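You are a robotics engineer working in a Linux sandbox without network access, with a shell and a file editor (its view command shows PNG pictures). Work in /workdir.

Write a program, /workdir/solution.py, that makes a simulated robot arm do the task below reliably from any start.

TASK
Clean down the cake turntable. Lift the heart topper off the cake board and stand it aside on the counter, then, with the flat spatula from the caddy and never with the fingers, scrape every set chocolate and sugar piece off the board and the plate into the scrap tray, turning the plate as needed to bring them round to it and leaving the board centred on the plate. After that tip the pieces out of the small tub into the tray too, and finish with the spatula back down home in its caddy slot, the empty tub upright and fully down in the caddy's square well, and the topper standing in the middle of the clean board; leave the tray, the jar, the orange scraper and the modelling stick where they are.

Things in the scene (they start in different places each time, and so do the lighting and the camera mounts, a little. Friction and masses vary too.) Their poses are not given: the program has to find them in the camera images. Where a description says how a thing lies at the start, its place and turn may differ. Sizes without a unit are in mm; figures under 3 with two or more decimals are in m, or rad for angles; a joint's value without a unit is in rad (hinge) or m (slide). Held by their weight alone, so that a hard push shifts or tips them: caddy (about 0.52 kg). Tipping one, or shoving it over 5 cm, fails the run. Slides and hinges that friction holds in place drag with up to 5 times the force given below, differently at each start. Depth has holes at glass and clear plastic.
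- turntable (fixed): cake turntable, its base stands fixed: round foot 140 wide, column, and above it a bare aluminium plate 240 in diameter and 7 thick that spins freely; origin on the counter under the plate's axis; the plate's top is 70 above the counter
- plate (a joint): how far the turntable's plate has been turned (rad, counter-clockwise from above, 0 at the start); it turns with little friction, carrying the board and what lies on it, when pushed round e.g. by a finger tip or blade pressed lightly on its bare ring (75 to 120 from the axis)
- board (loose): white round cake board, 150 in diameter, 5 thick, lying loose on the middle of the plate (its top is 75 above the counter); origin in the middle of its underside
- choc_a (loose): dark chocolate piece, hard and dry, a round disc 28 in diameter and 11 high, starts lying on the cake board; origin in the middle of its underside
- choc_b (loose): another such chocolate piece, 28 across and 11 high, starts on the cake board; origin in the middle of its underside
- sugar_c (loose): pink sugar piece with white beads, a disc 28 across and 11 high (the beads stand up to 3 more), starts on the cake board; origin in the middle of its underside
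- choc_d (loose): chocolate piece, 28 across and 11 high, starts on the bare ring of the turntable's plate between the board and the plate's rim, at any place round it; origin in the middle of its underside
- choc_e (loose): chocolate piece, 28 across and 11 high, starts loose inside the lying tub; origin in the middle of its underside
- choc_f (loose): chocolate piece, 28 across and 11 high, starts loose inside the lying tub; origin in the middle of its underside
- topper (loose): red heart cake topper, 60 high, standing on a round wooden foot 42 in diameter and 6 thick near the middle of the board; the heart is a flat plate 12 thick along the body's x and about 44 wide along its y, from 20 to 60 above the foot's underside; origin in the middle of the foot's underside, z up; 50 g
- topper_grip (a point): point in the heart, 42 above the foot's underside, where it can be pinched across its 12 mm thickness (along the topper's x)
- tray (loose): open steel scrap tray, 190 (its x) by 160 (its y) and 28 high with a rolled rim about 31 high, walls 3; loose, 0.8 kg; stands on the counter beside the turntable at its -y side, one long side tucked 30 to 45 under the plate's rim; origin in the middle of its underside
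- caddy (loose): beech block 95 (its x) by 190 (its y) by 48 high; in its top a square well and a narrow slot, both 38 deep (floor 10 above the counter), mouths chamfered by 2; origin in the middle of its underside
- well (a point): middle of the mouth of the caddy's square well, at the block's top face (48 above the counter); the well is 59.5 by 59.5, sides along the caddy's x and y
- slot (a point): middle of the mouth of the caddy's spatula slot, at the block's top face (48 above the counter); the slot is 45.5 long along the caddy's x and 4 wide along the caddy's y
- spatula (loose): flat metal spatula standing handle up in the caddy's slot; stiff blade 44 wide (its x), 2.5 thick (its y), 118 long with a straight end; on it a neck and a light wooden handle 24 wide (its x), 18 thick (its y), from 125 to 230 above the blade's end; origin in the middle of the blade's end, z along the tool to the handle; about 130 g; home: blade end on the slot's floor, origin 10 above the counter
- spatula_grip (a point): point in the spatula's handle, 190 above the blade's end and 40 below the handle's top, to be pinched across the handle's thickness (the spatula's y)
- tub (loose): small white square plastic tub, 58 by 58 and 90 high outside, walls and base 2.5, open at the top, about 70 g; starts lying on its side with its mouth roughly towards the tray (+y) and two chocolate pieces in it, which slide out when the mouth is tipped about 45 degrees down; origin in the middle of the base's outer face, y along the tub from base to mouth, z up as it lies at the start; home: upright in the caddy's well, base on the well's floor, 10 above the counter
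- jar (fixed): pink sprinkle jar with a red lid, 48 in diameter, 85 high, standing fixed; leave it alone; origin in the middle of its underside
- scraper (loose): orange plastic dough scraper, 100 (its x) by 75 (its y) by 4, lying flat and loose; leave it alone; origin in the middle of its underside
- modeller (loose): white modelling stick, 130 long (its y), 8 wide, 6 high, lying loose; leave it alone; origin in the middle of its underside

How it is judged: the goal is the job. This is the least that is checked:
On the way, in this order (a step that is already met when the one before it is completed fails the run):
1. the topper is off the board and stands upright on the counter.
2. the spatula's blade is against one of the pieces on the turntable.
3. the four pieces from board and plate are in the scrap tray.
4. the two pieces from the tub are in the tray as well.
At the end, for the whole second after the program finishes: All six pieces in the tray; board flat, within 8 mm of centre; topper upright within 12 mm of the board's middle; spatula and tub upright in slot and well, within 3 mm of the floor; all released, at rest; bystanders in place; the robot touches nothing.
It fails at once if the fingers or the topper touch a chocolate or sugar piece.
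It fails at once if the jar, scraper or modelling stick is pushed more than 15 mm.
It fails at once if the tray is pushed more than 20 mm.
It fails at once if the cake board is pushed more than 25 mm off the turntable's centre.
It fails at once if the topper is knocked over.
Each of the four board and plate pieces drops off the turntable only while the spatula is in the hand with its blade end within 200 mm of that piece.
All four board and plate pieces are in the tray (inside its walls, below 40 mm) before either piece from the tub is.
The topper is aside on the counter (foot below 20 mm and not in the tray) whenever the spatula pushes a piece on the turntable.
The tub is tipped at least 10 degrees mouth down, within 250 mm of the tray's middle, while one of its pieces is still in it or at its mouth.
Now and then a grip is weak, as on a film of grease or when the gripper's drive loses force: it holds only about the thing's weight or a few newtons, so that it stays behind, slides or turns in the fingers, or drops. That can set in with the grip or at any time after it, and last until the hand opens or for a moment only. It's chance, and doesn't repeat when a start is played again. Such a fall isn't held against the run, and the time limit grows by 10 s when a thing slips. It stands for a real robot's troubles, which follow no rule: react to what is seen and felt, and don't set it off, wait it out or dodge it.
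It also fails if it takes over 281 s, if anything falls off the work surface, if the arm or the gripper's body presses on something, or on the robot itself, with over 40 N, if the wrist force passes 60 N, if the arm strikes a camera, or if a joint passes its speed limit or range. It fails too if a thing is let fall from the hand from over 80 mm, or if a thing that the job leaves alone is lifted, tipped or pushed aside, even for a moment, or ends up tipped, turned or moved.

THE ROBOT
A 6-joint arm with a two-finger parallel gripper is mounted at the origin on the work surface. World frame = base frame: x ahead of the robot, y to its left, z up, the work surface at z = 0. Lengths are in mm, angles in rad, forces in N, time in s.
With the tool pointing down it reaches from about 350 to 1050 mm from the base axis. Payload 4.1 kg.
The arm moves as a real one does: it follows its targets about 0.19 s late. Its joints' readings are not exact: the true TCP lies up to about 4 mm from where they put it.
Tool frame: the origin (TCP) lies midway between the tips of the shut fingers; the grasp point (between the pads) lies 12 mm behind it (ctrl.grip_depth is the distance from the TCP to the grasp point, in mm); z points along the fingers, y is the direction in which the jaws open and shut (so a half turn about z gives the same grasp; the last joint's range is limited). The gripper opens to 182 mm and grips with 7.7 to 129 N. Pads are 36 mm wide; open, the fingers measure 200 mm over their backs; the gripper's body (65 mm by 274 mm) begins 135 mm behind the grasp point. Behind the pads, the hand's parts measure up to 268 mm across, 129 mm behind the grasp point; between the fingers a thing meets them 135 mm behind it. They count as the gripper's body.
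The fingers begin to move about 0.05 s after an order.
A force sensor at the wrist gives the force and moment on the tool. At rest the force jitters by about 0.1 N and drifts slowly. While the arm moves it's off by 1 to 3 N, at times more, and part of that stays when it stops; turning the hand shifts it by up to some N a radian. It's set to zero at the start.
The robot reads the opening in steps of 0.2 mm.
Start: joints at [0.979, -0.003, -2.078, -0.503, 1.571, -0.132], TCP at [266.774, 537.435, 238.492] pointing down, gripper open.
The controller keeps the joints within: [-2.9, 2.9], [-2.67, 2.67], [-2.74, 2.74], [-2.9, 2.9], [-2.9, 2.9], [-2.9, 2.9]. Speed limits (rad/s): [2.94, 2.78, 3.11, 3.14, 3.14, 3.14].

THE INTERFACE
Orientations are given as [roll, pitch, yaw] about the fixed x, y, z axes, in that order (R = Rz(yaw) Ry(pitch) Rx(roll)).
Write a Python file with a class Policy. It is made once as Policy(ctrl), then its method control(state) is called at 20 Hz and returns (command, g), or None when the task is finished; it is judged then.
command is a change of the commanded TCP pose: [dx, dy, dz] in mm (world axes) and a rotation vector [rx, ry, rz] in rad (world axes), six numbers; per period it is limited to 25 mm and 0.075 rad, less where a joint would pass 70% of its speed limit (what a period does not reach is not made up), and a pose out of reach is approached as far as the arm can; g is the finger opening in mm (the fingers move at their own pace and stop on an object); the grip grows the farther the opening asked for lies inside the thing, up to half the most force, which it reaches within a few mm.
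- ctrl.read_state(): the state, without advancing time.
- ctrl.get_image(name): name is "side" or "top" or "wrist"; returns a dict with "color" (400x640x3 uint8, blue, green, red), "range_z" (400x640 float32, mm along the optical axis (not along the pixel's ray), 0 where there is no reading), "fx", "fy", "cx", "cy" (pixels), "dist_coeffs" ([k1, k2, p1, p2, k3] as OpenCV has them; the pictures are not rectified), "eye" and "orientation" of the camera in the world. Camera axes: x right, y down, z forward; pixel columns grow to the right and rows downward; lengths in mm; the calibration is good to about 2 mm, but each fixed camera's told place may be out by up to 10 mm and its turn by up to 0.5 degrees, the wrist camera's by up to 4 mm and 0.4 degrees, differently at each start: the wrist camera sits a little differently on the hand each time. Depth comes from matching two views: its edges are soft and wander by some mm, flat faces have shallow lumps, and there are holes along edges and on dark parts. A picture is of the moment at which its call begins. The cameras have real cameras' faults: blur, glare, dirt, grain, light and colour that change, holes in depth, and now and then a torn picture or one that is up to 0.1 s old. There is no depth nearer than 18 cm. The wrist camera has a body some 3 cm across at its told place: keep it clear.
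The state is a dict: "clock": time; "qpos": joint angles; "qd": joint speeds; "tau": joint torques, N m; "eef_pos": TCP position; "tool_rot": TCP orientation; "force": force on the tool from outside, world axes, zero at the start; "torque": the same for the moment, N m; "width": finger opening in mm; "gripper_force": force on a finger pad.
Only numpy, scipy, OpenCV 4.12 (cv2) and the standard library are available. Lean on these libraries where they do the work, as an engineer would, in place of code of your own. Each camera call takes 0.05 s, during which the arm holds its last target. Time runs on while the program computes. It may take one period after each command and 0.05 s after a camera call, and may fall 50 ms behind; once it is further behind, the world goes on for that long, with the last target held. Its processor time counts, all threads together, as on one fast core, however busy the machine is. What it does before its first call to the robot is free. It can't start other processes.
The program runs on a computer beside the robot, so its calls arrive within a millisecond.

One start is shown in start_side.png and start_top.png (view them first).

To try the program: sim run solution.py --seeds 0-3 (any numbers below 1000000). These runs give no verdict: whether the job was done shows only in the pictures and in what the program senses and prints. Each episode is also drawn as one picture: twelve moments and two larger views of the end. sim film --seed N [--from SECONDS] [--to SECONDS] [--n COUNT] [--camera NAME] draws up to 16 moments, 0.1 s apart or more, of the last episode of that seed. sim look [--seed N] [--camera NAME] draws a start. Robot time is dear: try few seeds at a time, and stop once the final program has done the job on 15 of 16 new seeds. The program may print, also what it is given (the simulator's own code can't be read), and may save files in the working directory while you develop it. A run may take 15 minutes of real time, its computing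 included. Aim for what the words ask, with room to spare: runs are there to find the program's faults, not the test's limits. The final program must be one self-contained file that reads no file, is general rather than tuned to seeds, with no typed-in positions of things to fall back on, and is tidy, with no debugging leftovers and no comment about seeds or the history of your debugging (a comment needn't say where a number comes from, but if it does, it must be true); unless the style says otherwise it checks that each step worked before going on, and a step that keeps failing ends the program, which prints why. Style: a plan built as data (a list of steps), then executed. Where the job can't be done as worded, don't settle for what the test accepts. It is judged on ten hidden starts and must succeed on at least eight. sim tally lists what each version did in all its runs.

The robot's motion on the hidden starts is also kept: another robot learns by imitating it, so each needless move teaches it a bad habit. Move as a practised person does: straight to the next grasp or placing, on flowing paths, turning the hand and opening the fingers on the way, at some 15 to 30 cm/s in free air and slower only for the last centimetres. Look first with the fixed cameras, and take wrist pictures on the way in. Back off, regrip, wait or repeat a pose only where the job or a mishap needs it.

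View /workdir/start_side.png

View /workdir/start_top.png

```bash
cd /workdir; ls -la; sim --help; sim run --help; sim look --help; sim film --help; nproc; python3 -c "import numpy,scipy,cv2;print(numpy.__version__,scipy.__version__,cv2.__version__)"; python3 -c "import matplotlib"
```

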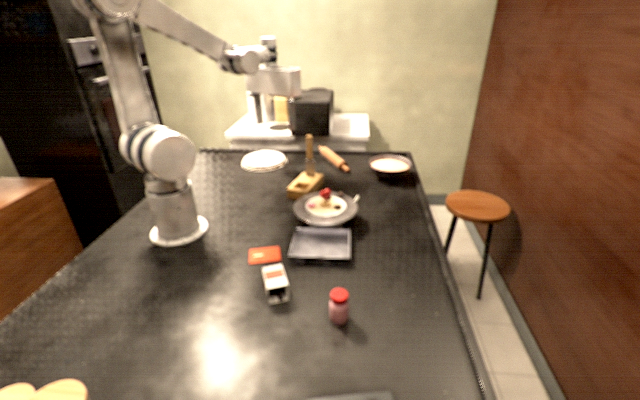

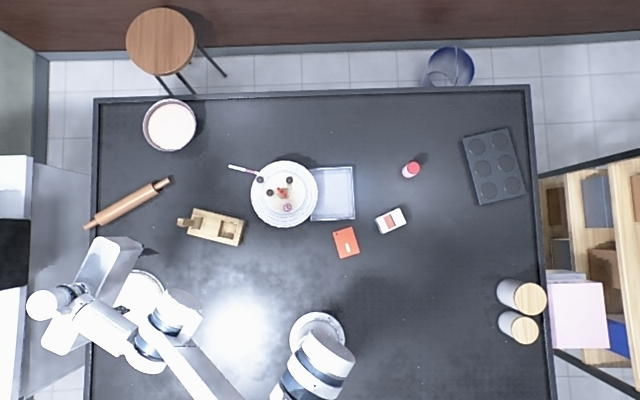

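```text
total 728
drwxr-xr-x  3 agent agent   4096 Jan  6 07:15 .
drwxr-xr-x 23 root  root    4096 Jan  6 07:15 ..
drwxr-xr-x  2 agent agent   4096 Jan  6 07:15 pics
-rw-r--r--  1 agent agent 419860 Jan  1  1970 start_side.png
-rw-r--r--  1 agent agent 307702 Jan  1  1970 start_top.png
usage: sim [-h] {run,look,film,tally} ...

positional arguments:
  {run,look,film,tally}

options:
  -h, --help            show this help message and exit
usage: sim run [-h] [--seeds SEEDS] [--film] program

positional arguments:
  program

options:
  -h, --help     show this help message and exit
  --seeds SEEDS
  --film
usage: sim look [-h] [--seed SEED] [--camera CAMERA]

options:
  -h, --help       show this help message and exit
  --seed SEED
  --camera CAMERA
usage: sim film [-h] [--seed SEED] [--from START] [--to STOP] [--n N]
                [--camera CAMERA]

options:
  -h, --help       show this help message and exit
  --seed SEED
  --from START
  --to STOP
  --n N
  --camera CAMERA
4
2.3.5 1.16.1 4.12.0
Traceback (most recent call last):
  File "<string>", line 1, in <module>
    import matplotlib
ModuleNotFoundError: No module named 'matplotlib'
```

```bash
cd /workdir; sed -i '/print(st/d;/print(n,/d' dev/cap.py; sim run dev/cap.py --seeds 1-7 | grep seed; ls data pics
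cat > dev/v.py <<'E'
import numpy as np, cv2, pickle
from scipy.spatial.transform import Rotation as Ro
def cloud(im):
    K=np.array([[im['fx'],0,im['cx']],[0,im['fy'],im['cy']],[0,0,1]])
    u,v=np.meshgrid(np.arange(640.),np.arange(400.))
    n=cv2.undistortPoints(np.stack([u,v],-1).reshape(-1,1,2),K,np.array(im['dist_coeffs'])).reshape(400,640,2)
    z=im['range_z']
    P=np.dstack([n*z[...,None],z])
    R=Ro.from_euler('xyz',im['orientation']).as_matrix()
    W=P@R.T+im['eye']; W[z<=0]=np.nan
    return W
def zimg(W,lo=-10,hi=120):
    z=W[...,2]; c=cv2.applyColorMap(np.nan_to_num(np.clip((z-lo)/(hi-lo),0,1)*255).astype(np.uint8),cv2.COLORMAP_TURBO); c[np.isnan(z)]=0
    return c
E
cat > dev/a.py <<'E'
from v import *
rows=[]
for k in range(8):
    d=pickle.load(open(f'../data/cap{k}.pkl','rb'))
    im=d['top'];W=cloud(im)
    print(im['eye'],im['orientation'],d['side']['eye'],d['wrist']['eye'])
    a=im['color'][100:300,130:480];b=zimg(W)[100:300,130:480]
    rows.append(cv2.resize(np.hstack([a,b]),None,fx=2.2,fy=2.2,interpolation=cv2.INTER_CUBIC))
cv2.imwrite('../pics/a.png',np.vstack(rows[:4]));cv2.imwrite('../pics/b.png',np.vstack(rows[4:]))
d=pickle.load(open(f'../data/cap0.pkl','rb'))
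cv2.imwrite('../pics/c.png',np.vstack([np.hstack([d[n]['color'],zimg(cloud(d[n]))]) for n in ('top','side','wrist')]))
E
cd dev; python3 a.py
```

View /workdir/pics/a.png

View /workdir/pics/b.png

View /workdir/pics/c.png

```text
seed 1: ran (1.45 s)
seed 2: ran (1.45 s)
seed 3: ran (1.45 s)
seed 4: ran (1.45 s)
seed 5: ran (1.45 s)
seed 6: ran (1.45 s)
seed 7: ran (1.45 s)
data:
cap0.pkl
cap1.pkl
cap2.pkl
cap3.pkl
cap4.pkl
cap5.pkl
cap6.pkl
cap7.pkl

pics:
[ 382.07996069  -24.29451471 1314.34087027] [-3.02873418e+00 -1.50751461e-03 -1.58097753e+00] [  650.37485298 -1023.35294605   667.22874924] [302.35788131 606.57631839 481.14004639]
[ 387.1270764   -13.71887938 1342.06918809] [-3.05306467  0.00536178 -1.54729807] [ 629.8319789  -995.66412248  669.81104882] [302.35815326 606.57629782 481.13983039]
[ 361.50318616  -25.89567945 1333.86489199] [-3.01694682  0.01441822 -1.56146731] [  665.50151809 -1037.96017328   696.78223393] [302.35636367 606.57729301 481.13980658]
[ 374.56279678    2.83035483 1342.00268919] [-3.022362   -0.02455023 -1.55690913] [  647.43318999 -1003.04440341   704.59192013] [302.35799288 606.57576794 481.14087599]
[ 359.62683263  -12.21202914 1332.22428968] [-3.01954459  0.00599799 -1.59071016] [  650.05314244 -1009.4398403    682.12779772] [302.3571095  606.57680968 481.13993008]
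[ 371.65705992   -1.67442091 1322.71301059] [-3.03204347 -0.01644158 -1.58964661] [  630.8776307  -1013.14294246   689.79240605] [302.35859868 606.57544513 481.14086446]
[ 397.05493065  -26.67372408 1327.98316332] [-3.04269683 -0.00502369 -1.5565333 ] [  648.88545409 -1019.03707221   683.64062721] [302.35737656 606.57677992 481.13973328]
[ 355.41749013  -23.75309793 1317.27619639] [-3.01238442  0.01239419 -1.53922352] [  630.95486796 -1025.38417105   690.10498168] [302.35591082 606.57808041 481.13890388]
```

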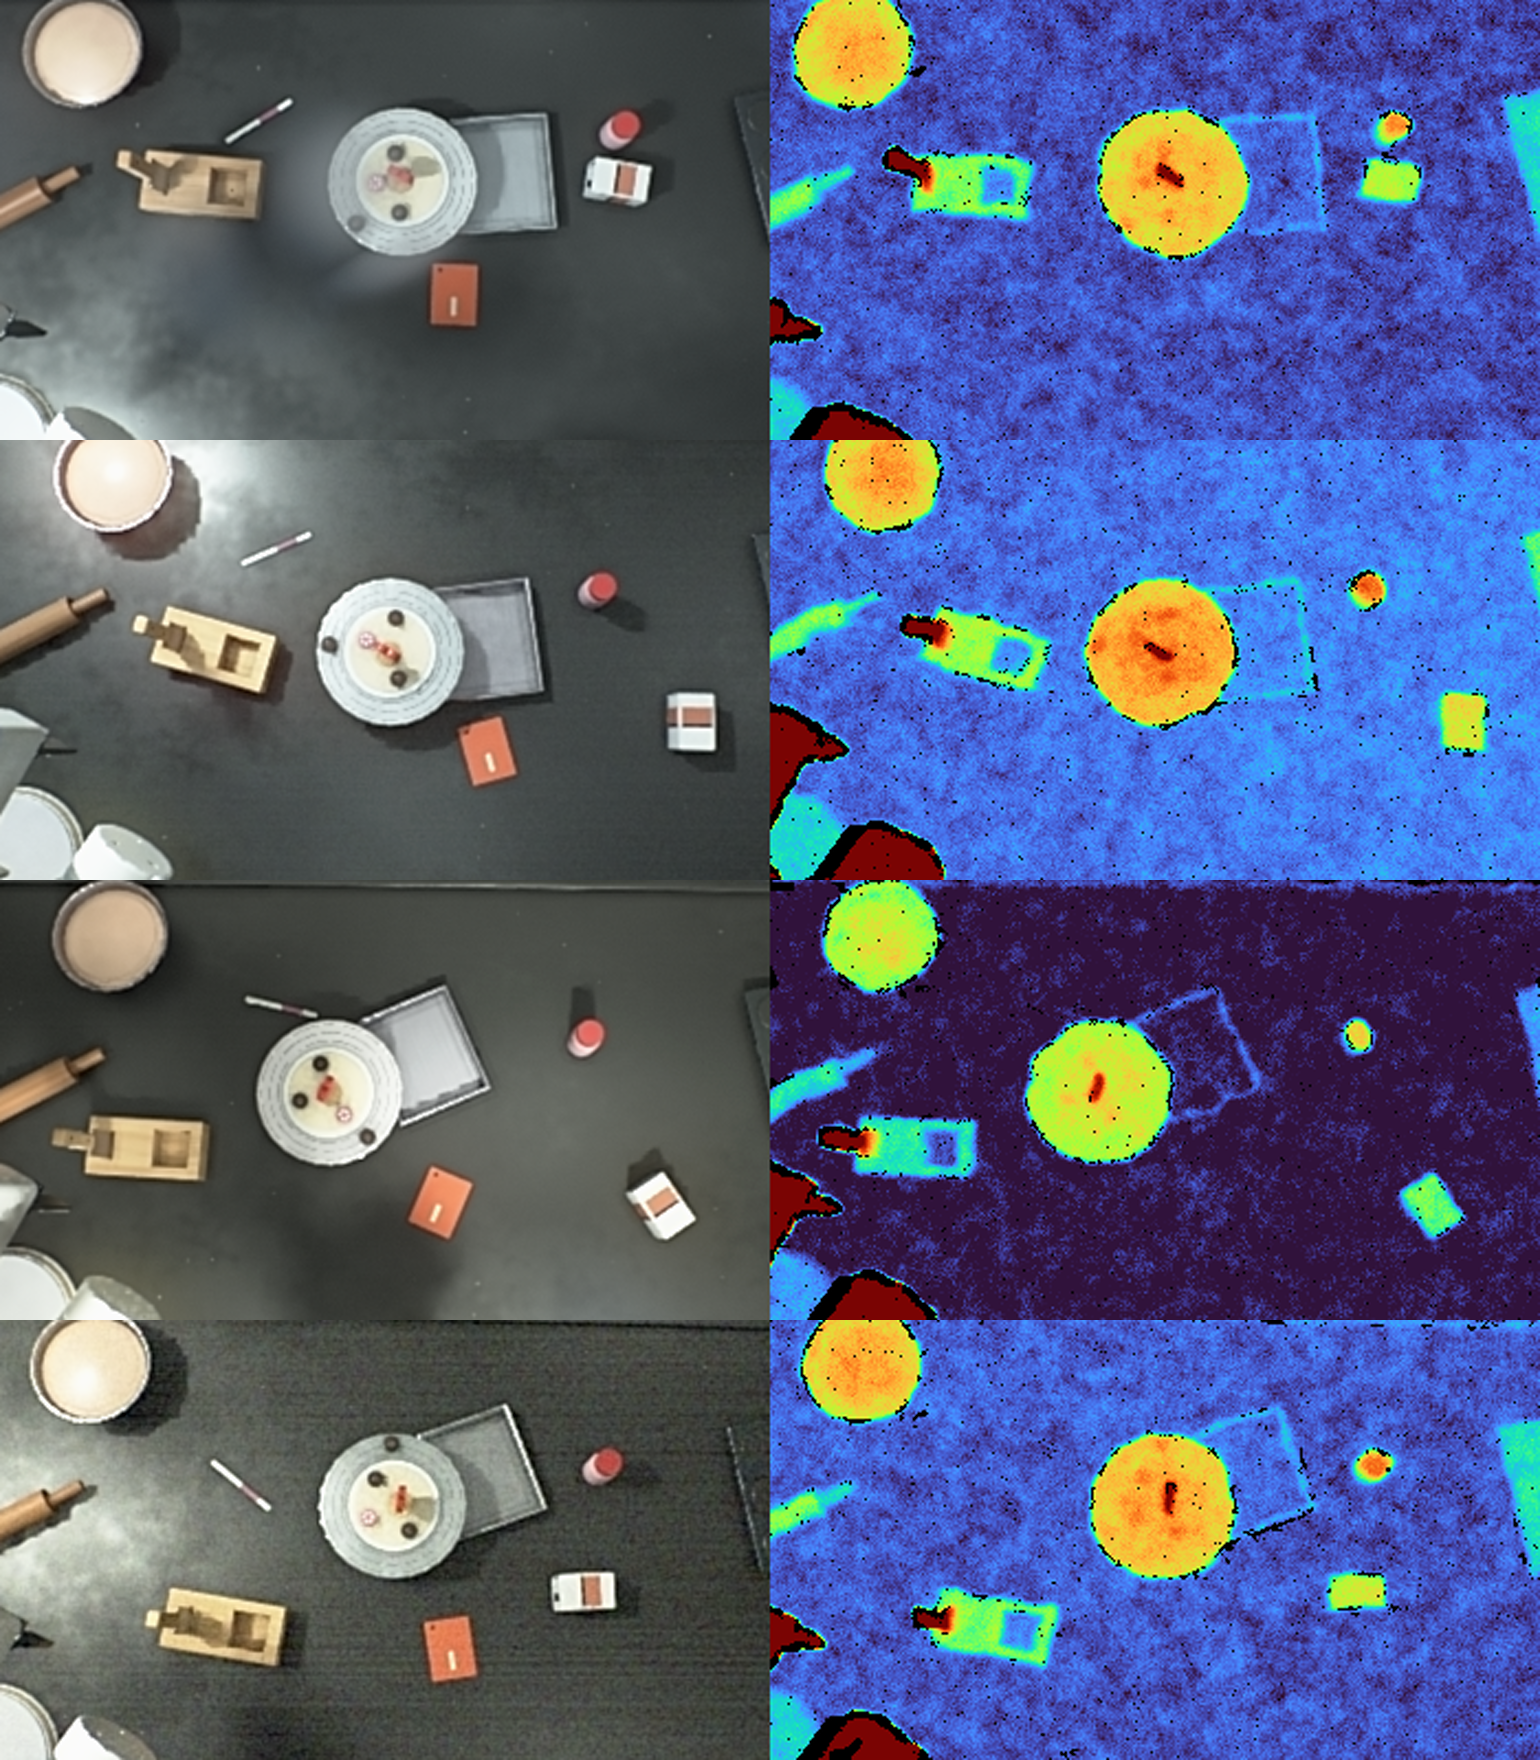

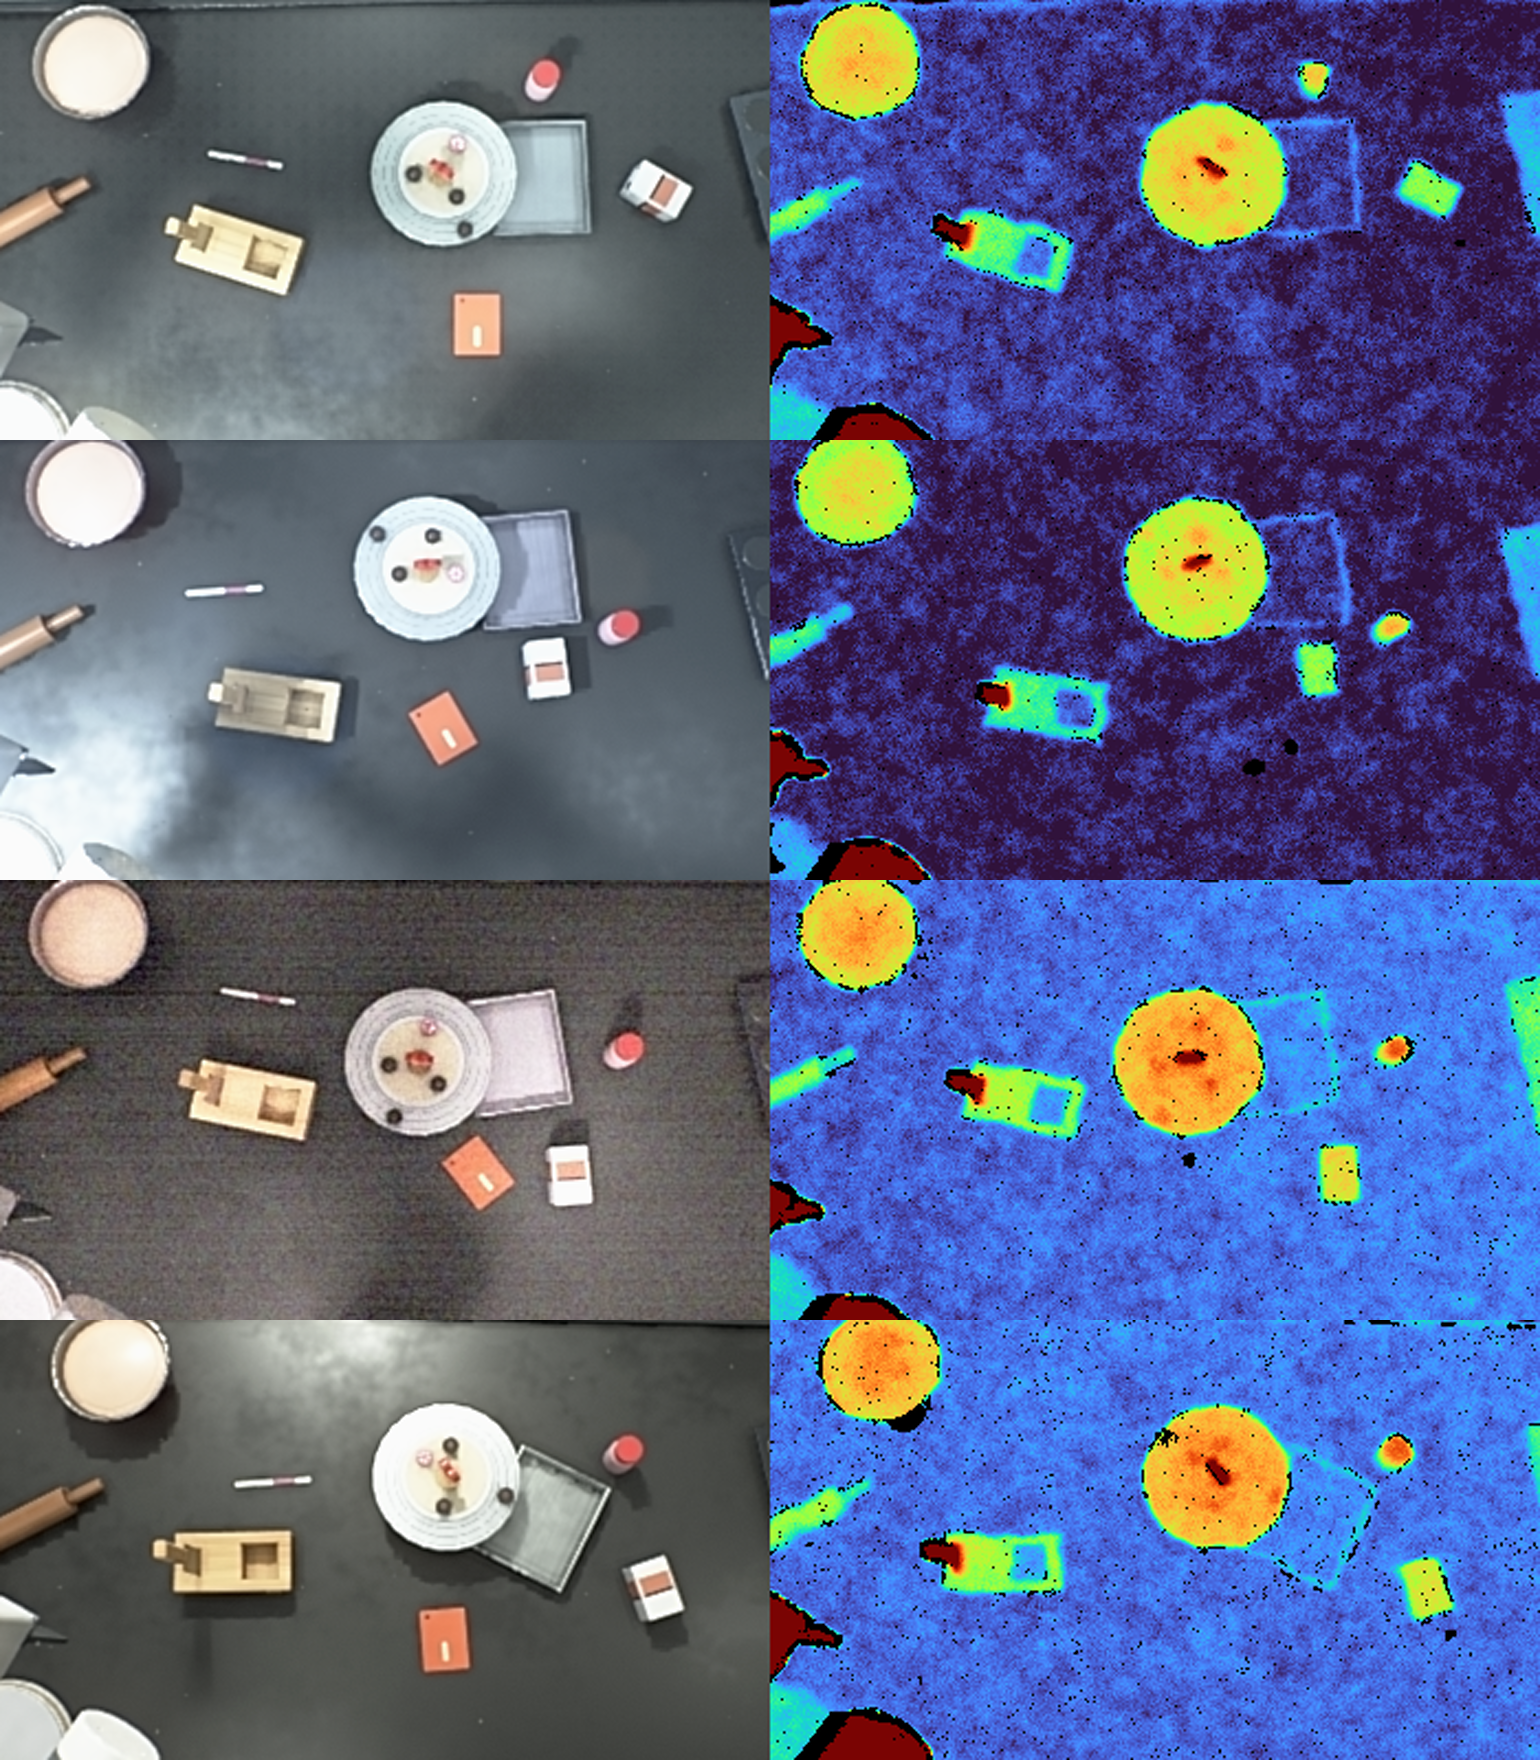

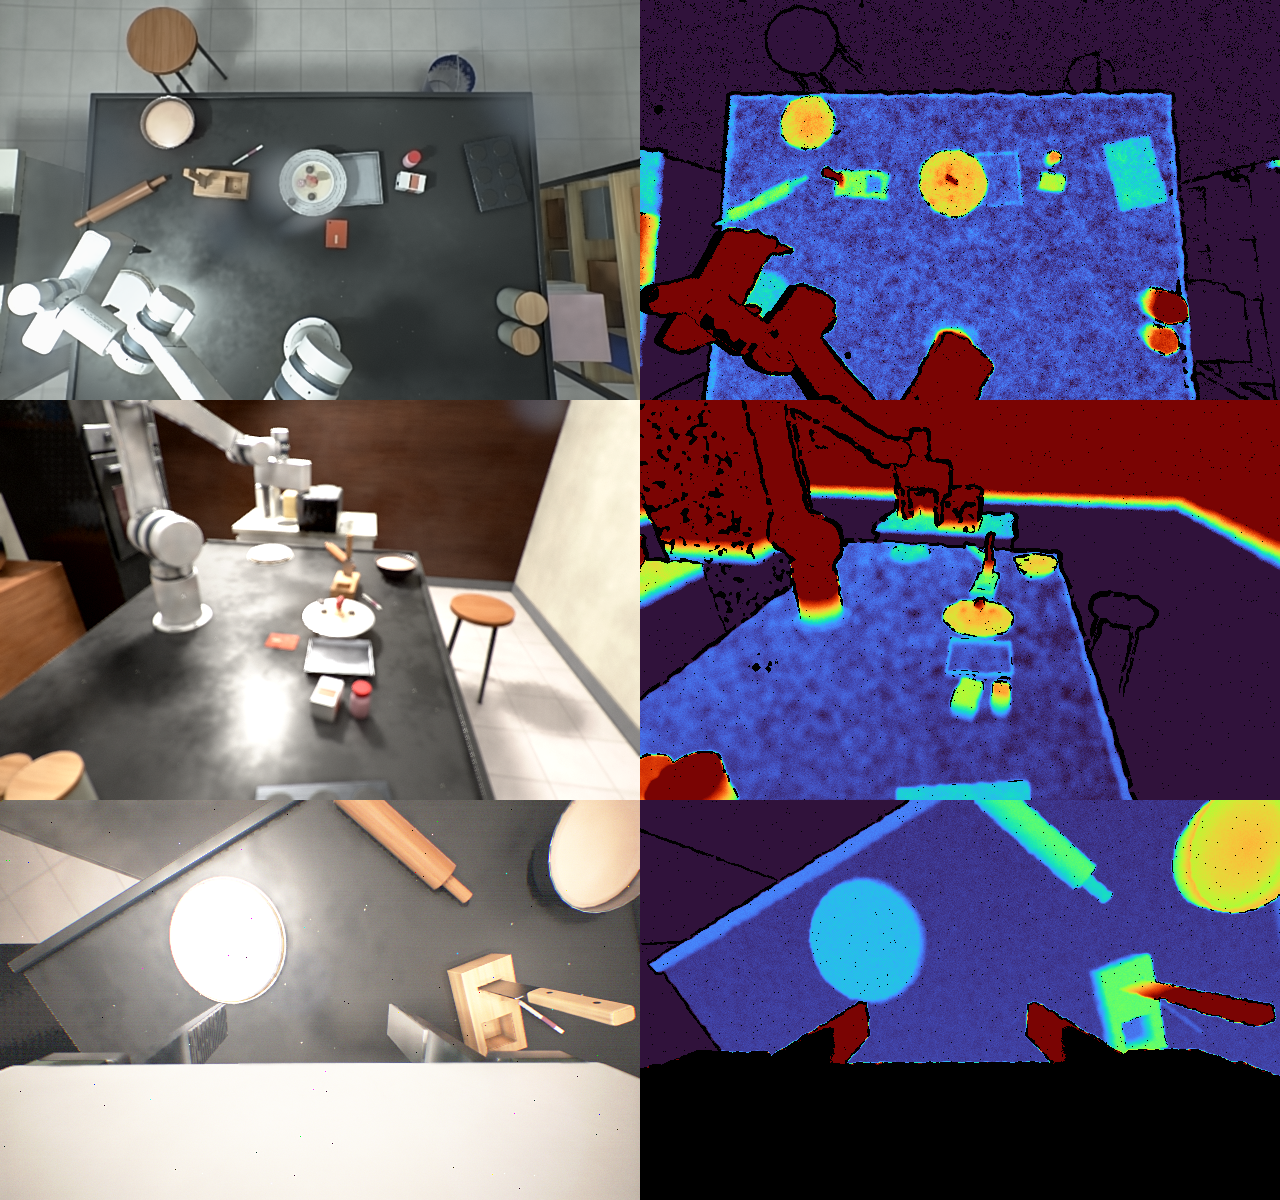

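```bash
cd /workdir/dev; cat > p.py <<'E'
from v import *
d=pickle.load(open('../data/cap0.pkl','rb'));W=cloud(d['top'])
for n,(u,v) in dict(tt=(313,183),well=(233,184),tub=(411,182),jar=(412,157),tray=(360,180),bowl=(167,123),hand=(188,172)).items(): print(n,np.nanmean(W[v-1:v+2,u-1:u+2].reshape(-1,3),0).round())
E
python3 p.py
cat > probe.py <<'E'
import numpy as np, pickle
from scipy.spatial.transform import Rotation as Ro
def down(yaw,tilt=0,az=0):
    R=Ro.from_euler('xyz',[np.pi,0,yaw])
    return Ro.from_rotvec(np.array([np.sin(az),-np.cos(az),0])*tilt)*R
class Policy:
    def __init__(s, ctrl):
        s.c=ctrl; s.gen=s.run(); s.log=[]; s.ims=[]; s.g=182
    def mv(s,p,R,T=None):
        p=np.array(p,float);p0=s.p.copy();R0=s.R;rv=(R*R0.inv()).as_rotvec()
        T=max(np.linalg.norm(p-p0)/180,np.linalg.norm(rv)/0.7,.5);n=int(T*20)
        for i in range(1,n+1):
            u=i/n;u=u*u*(3-2*u);pn=p0+(p-p0)*u;Rn=Ro.from_rotvec(rv*u)*R0
            c=np.r_[pn-s.p,(Rn*s.R.inv()).as_rotvec()];s.p=pn;s.R=Rn
            yield c
    def snap(s,tag,cams=('wrist','wrist')):
        for i in range(12): yield np.zeros(6)
        print(tag,s.st['eef_pos']-s.p,s.st['qpos'].round(2),s.st['force'].round(2))
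        s.ims.append((tag,s.st,[s.c.get_image(n) for n in cams]))
    def run(s):
        s.p=np.array([266.774, 537.435, 238.492]);s.R=Ro.from_euler('xyz',s.st['tool_rot'])
        yield from s.snap('start',('wrist','wrist','top','top'))
        s.g=60
        yield from s.mv([400,420,330],down(1.3))
        yield from s.mv([560,390,290],down(1.45)); yield from s.snap('spat')
        yield from s.mv([560,200,290],down(0.5))
        yield from s.mv([560,0,190],down(0.5)); yield from s.snap('topper')
        s.g=100
        yield from s.mv([560,-340,160],down(1.5)); yield from s.snap('tub')
        yield from s.mv([560,-340,160],down(-1.)); yield from s.snap('tub2')
        s.g=58
        yield from s.mv([560,-200,300],down(0,1.2,0)); yield from s.snap('out',('wrist','side','top'))
        yield from s.mv([560,-100,330],down(0,.9,1.5)); yield from s.snap('side',('wrist','side','top'))
        yield from s.mv([560,0,330],down(0,1.0,3.14)); yield from s.snap('in',('wrist','side','top'))
        yield from s.mv([520,100,300],down(0,0.,0))
        yield from s.mv([550,255,160],down(-0.1,1.1,-0.1)); yield from s.snap('well',('wrist','side','top'))
    def control(s, st):
        s.st=st
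        try: c=next(s.gen)
        except StopIteration:
            pickle.dump((s.log,s.ims),open('/workdir/data/probe.pkl','wb'));return None
        s.log.append((st,s.p.copy(),s.R.as_matrix(),s.g))
        return c,s.g
E
```

```text
tt [576.  -5. 108.]
well [591. 293.  10.]
tub [ 584. -357.   59.]
jar [ 670. -357.   86.]
tray [ 603. -180.   -0.]
bowl [805. 519.  82.]
hand [594. 380. 235.]
```

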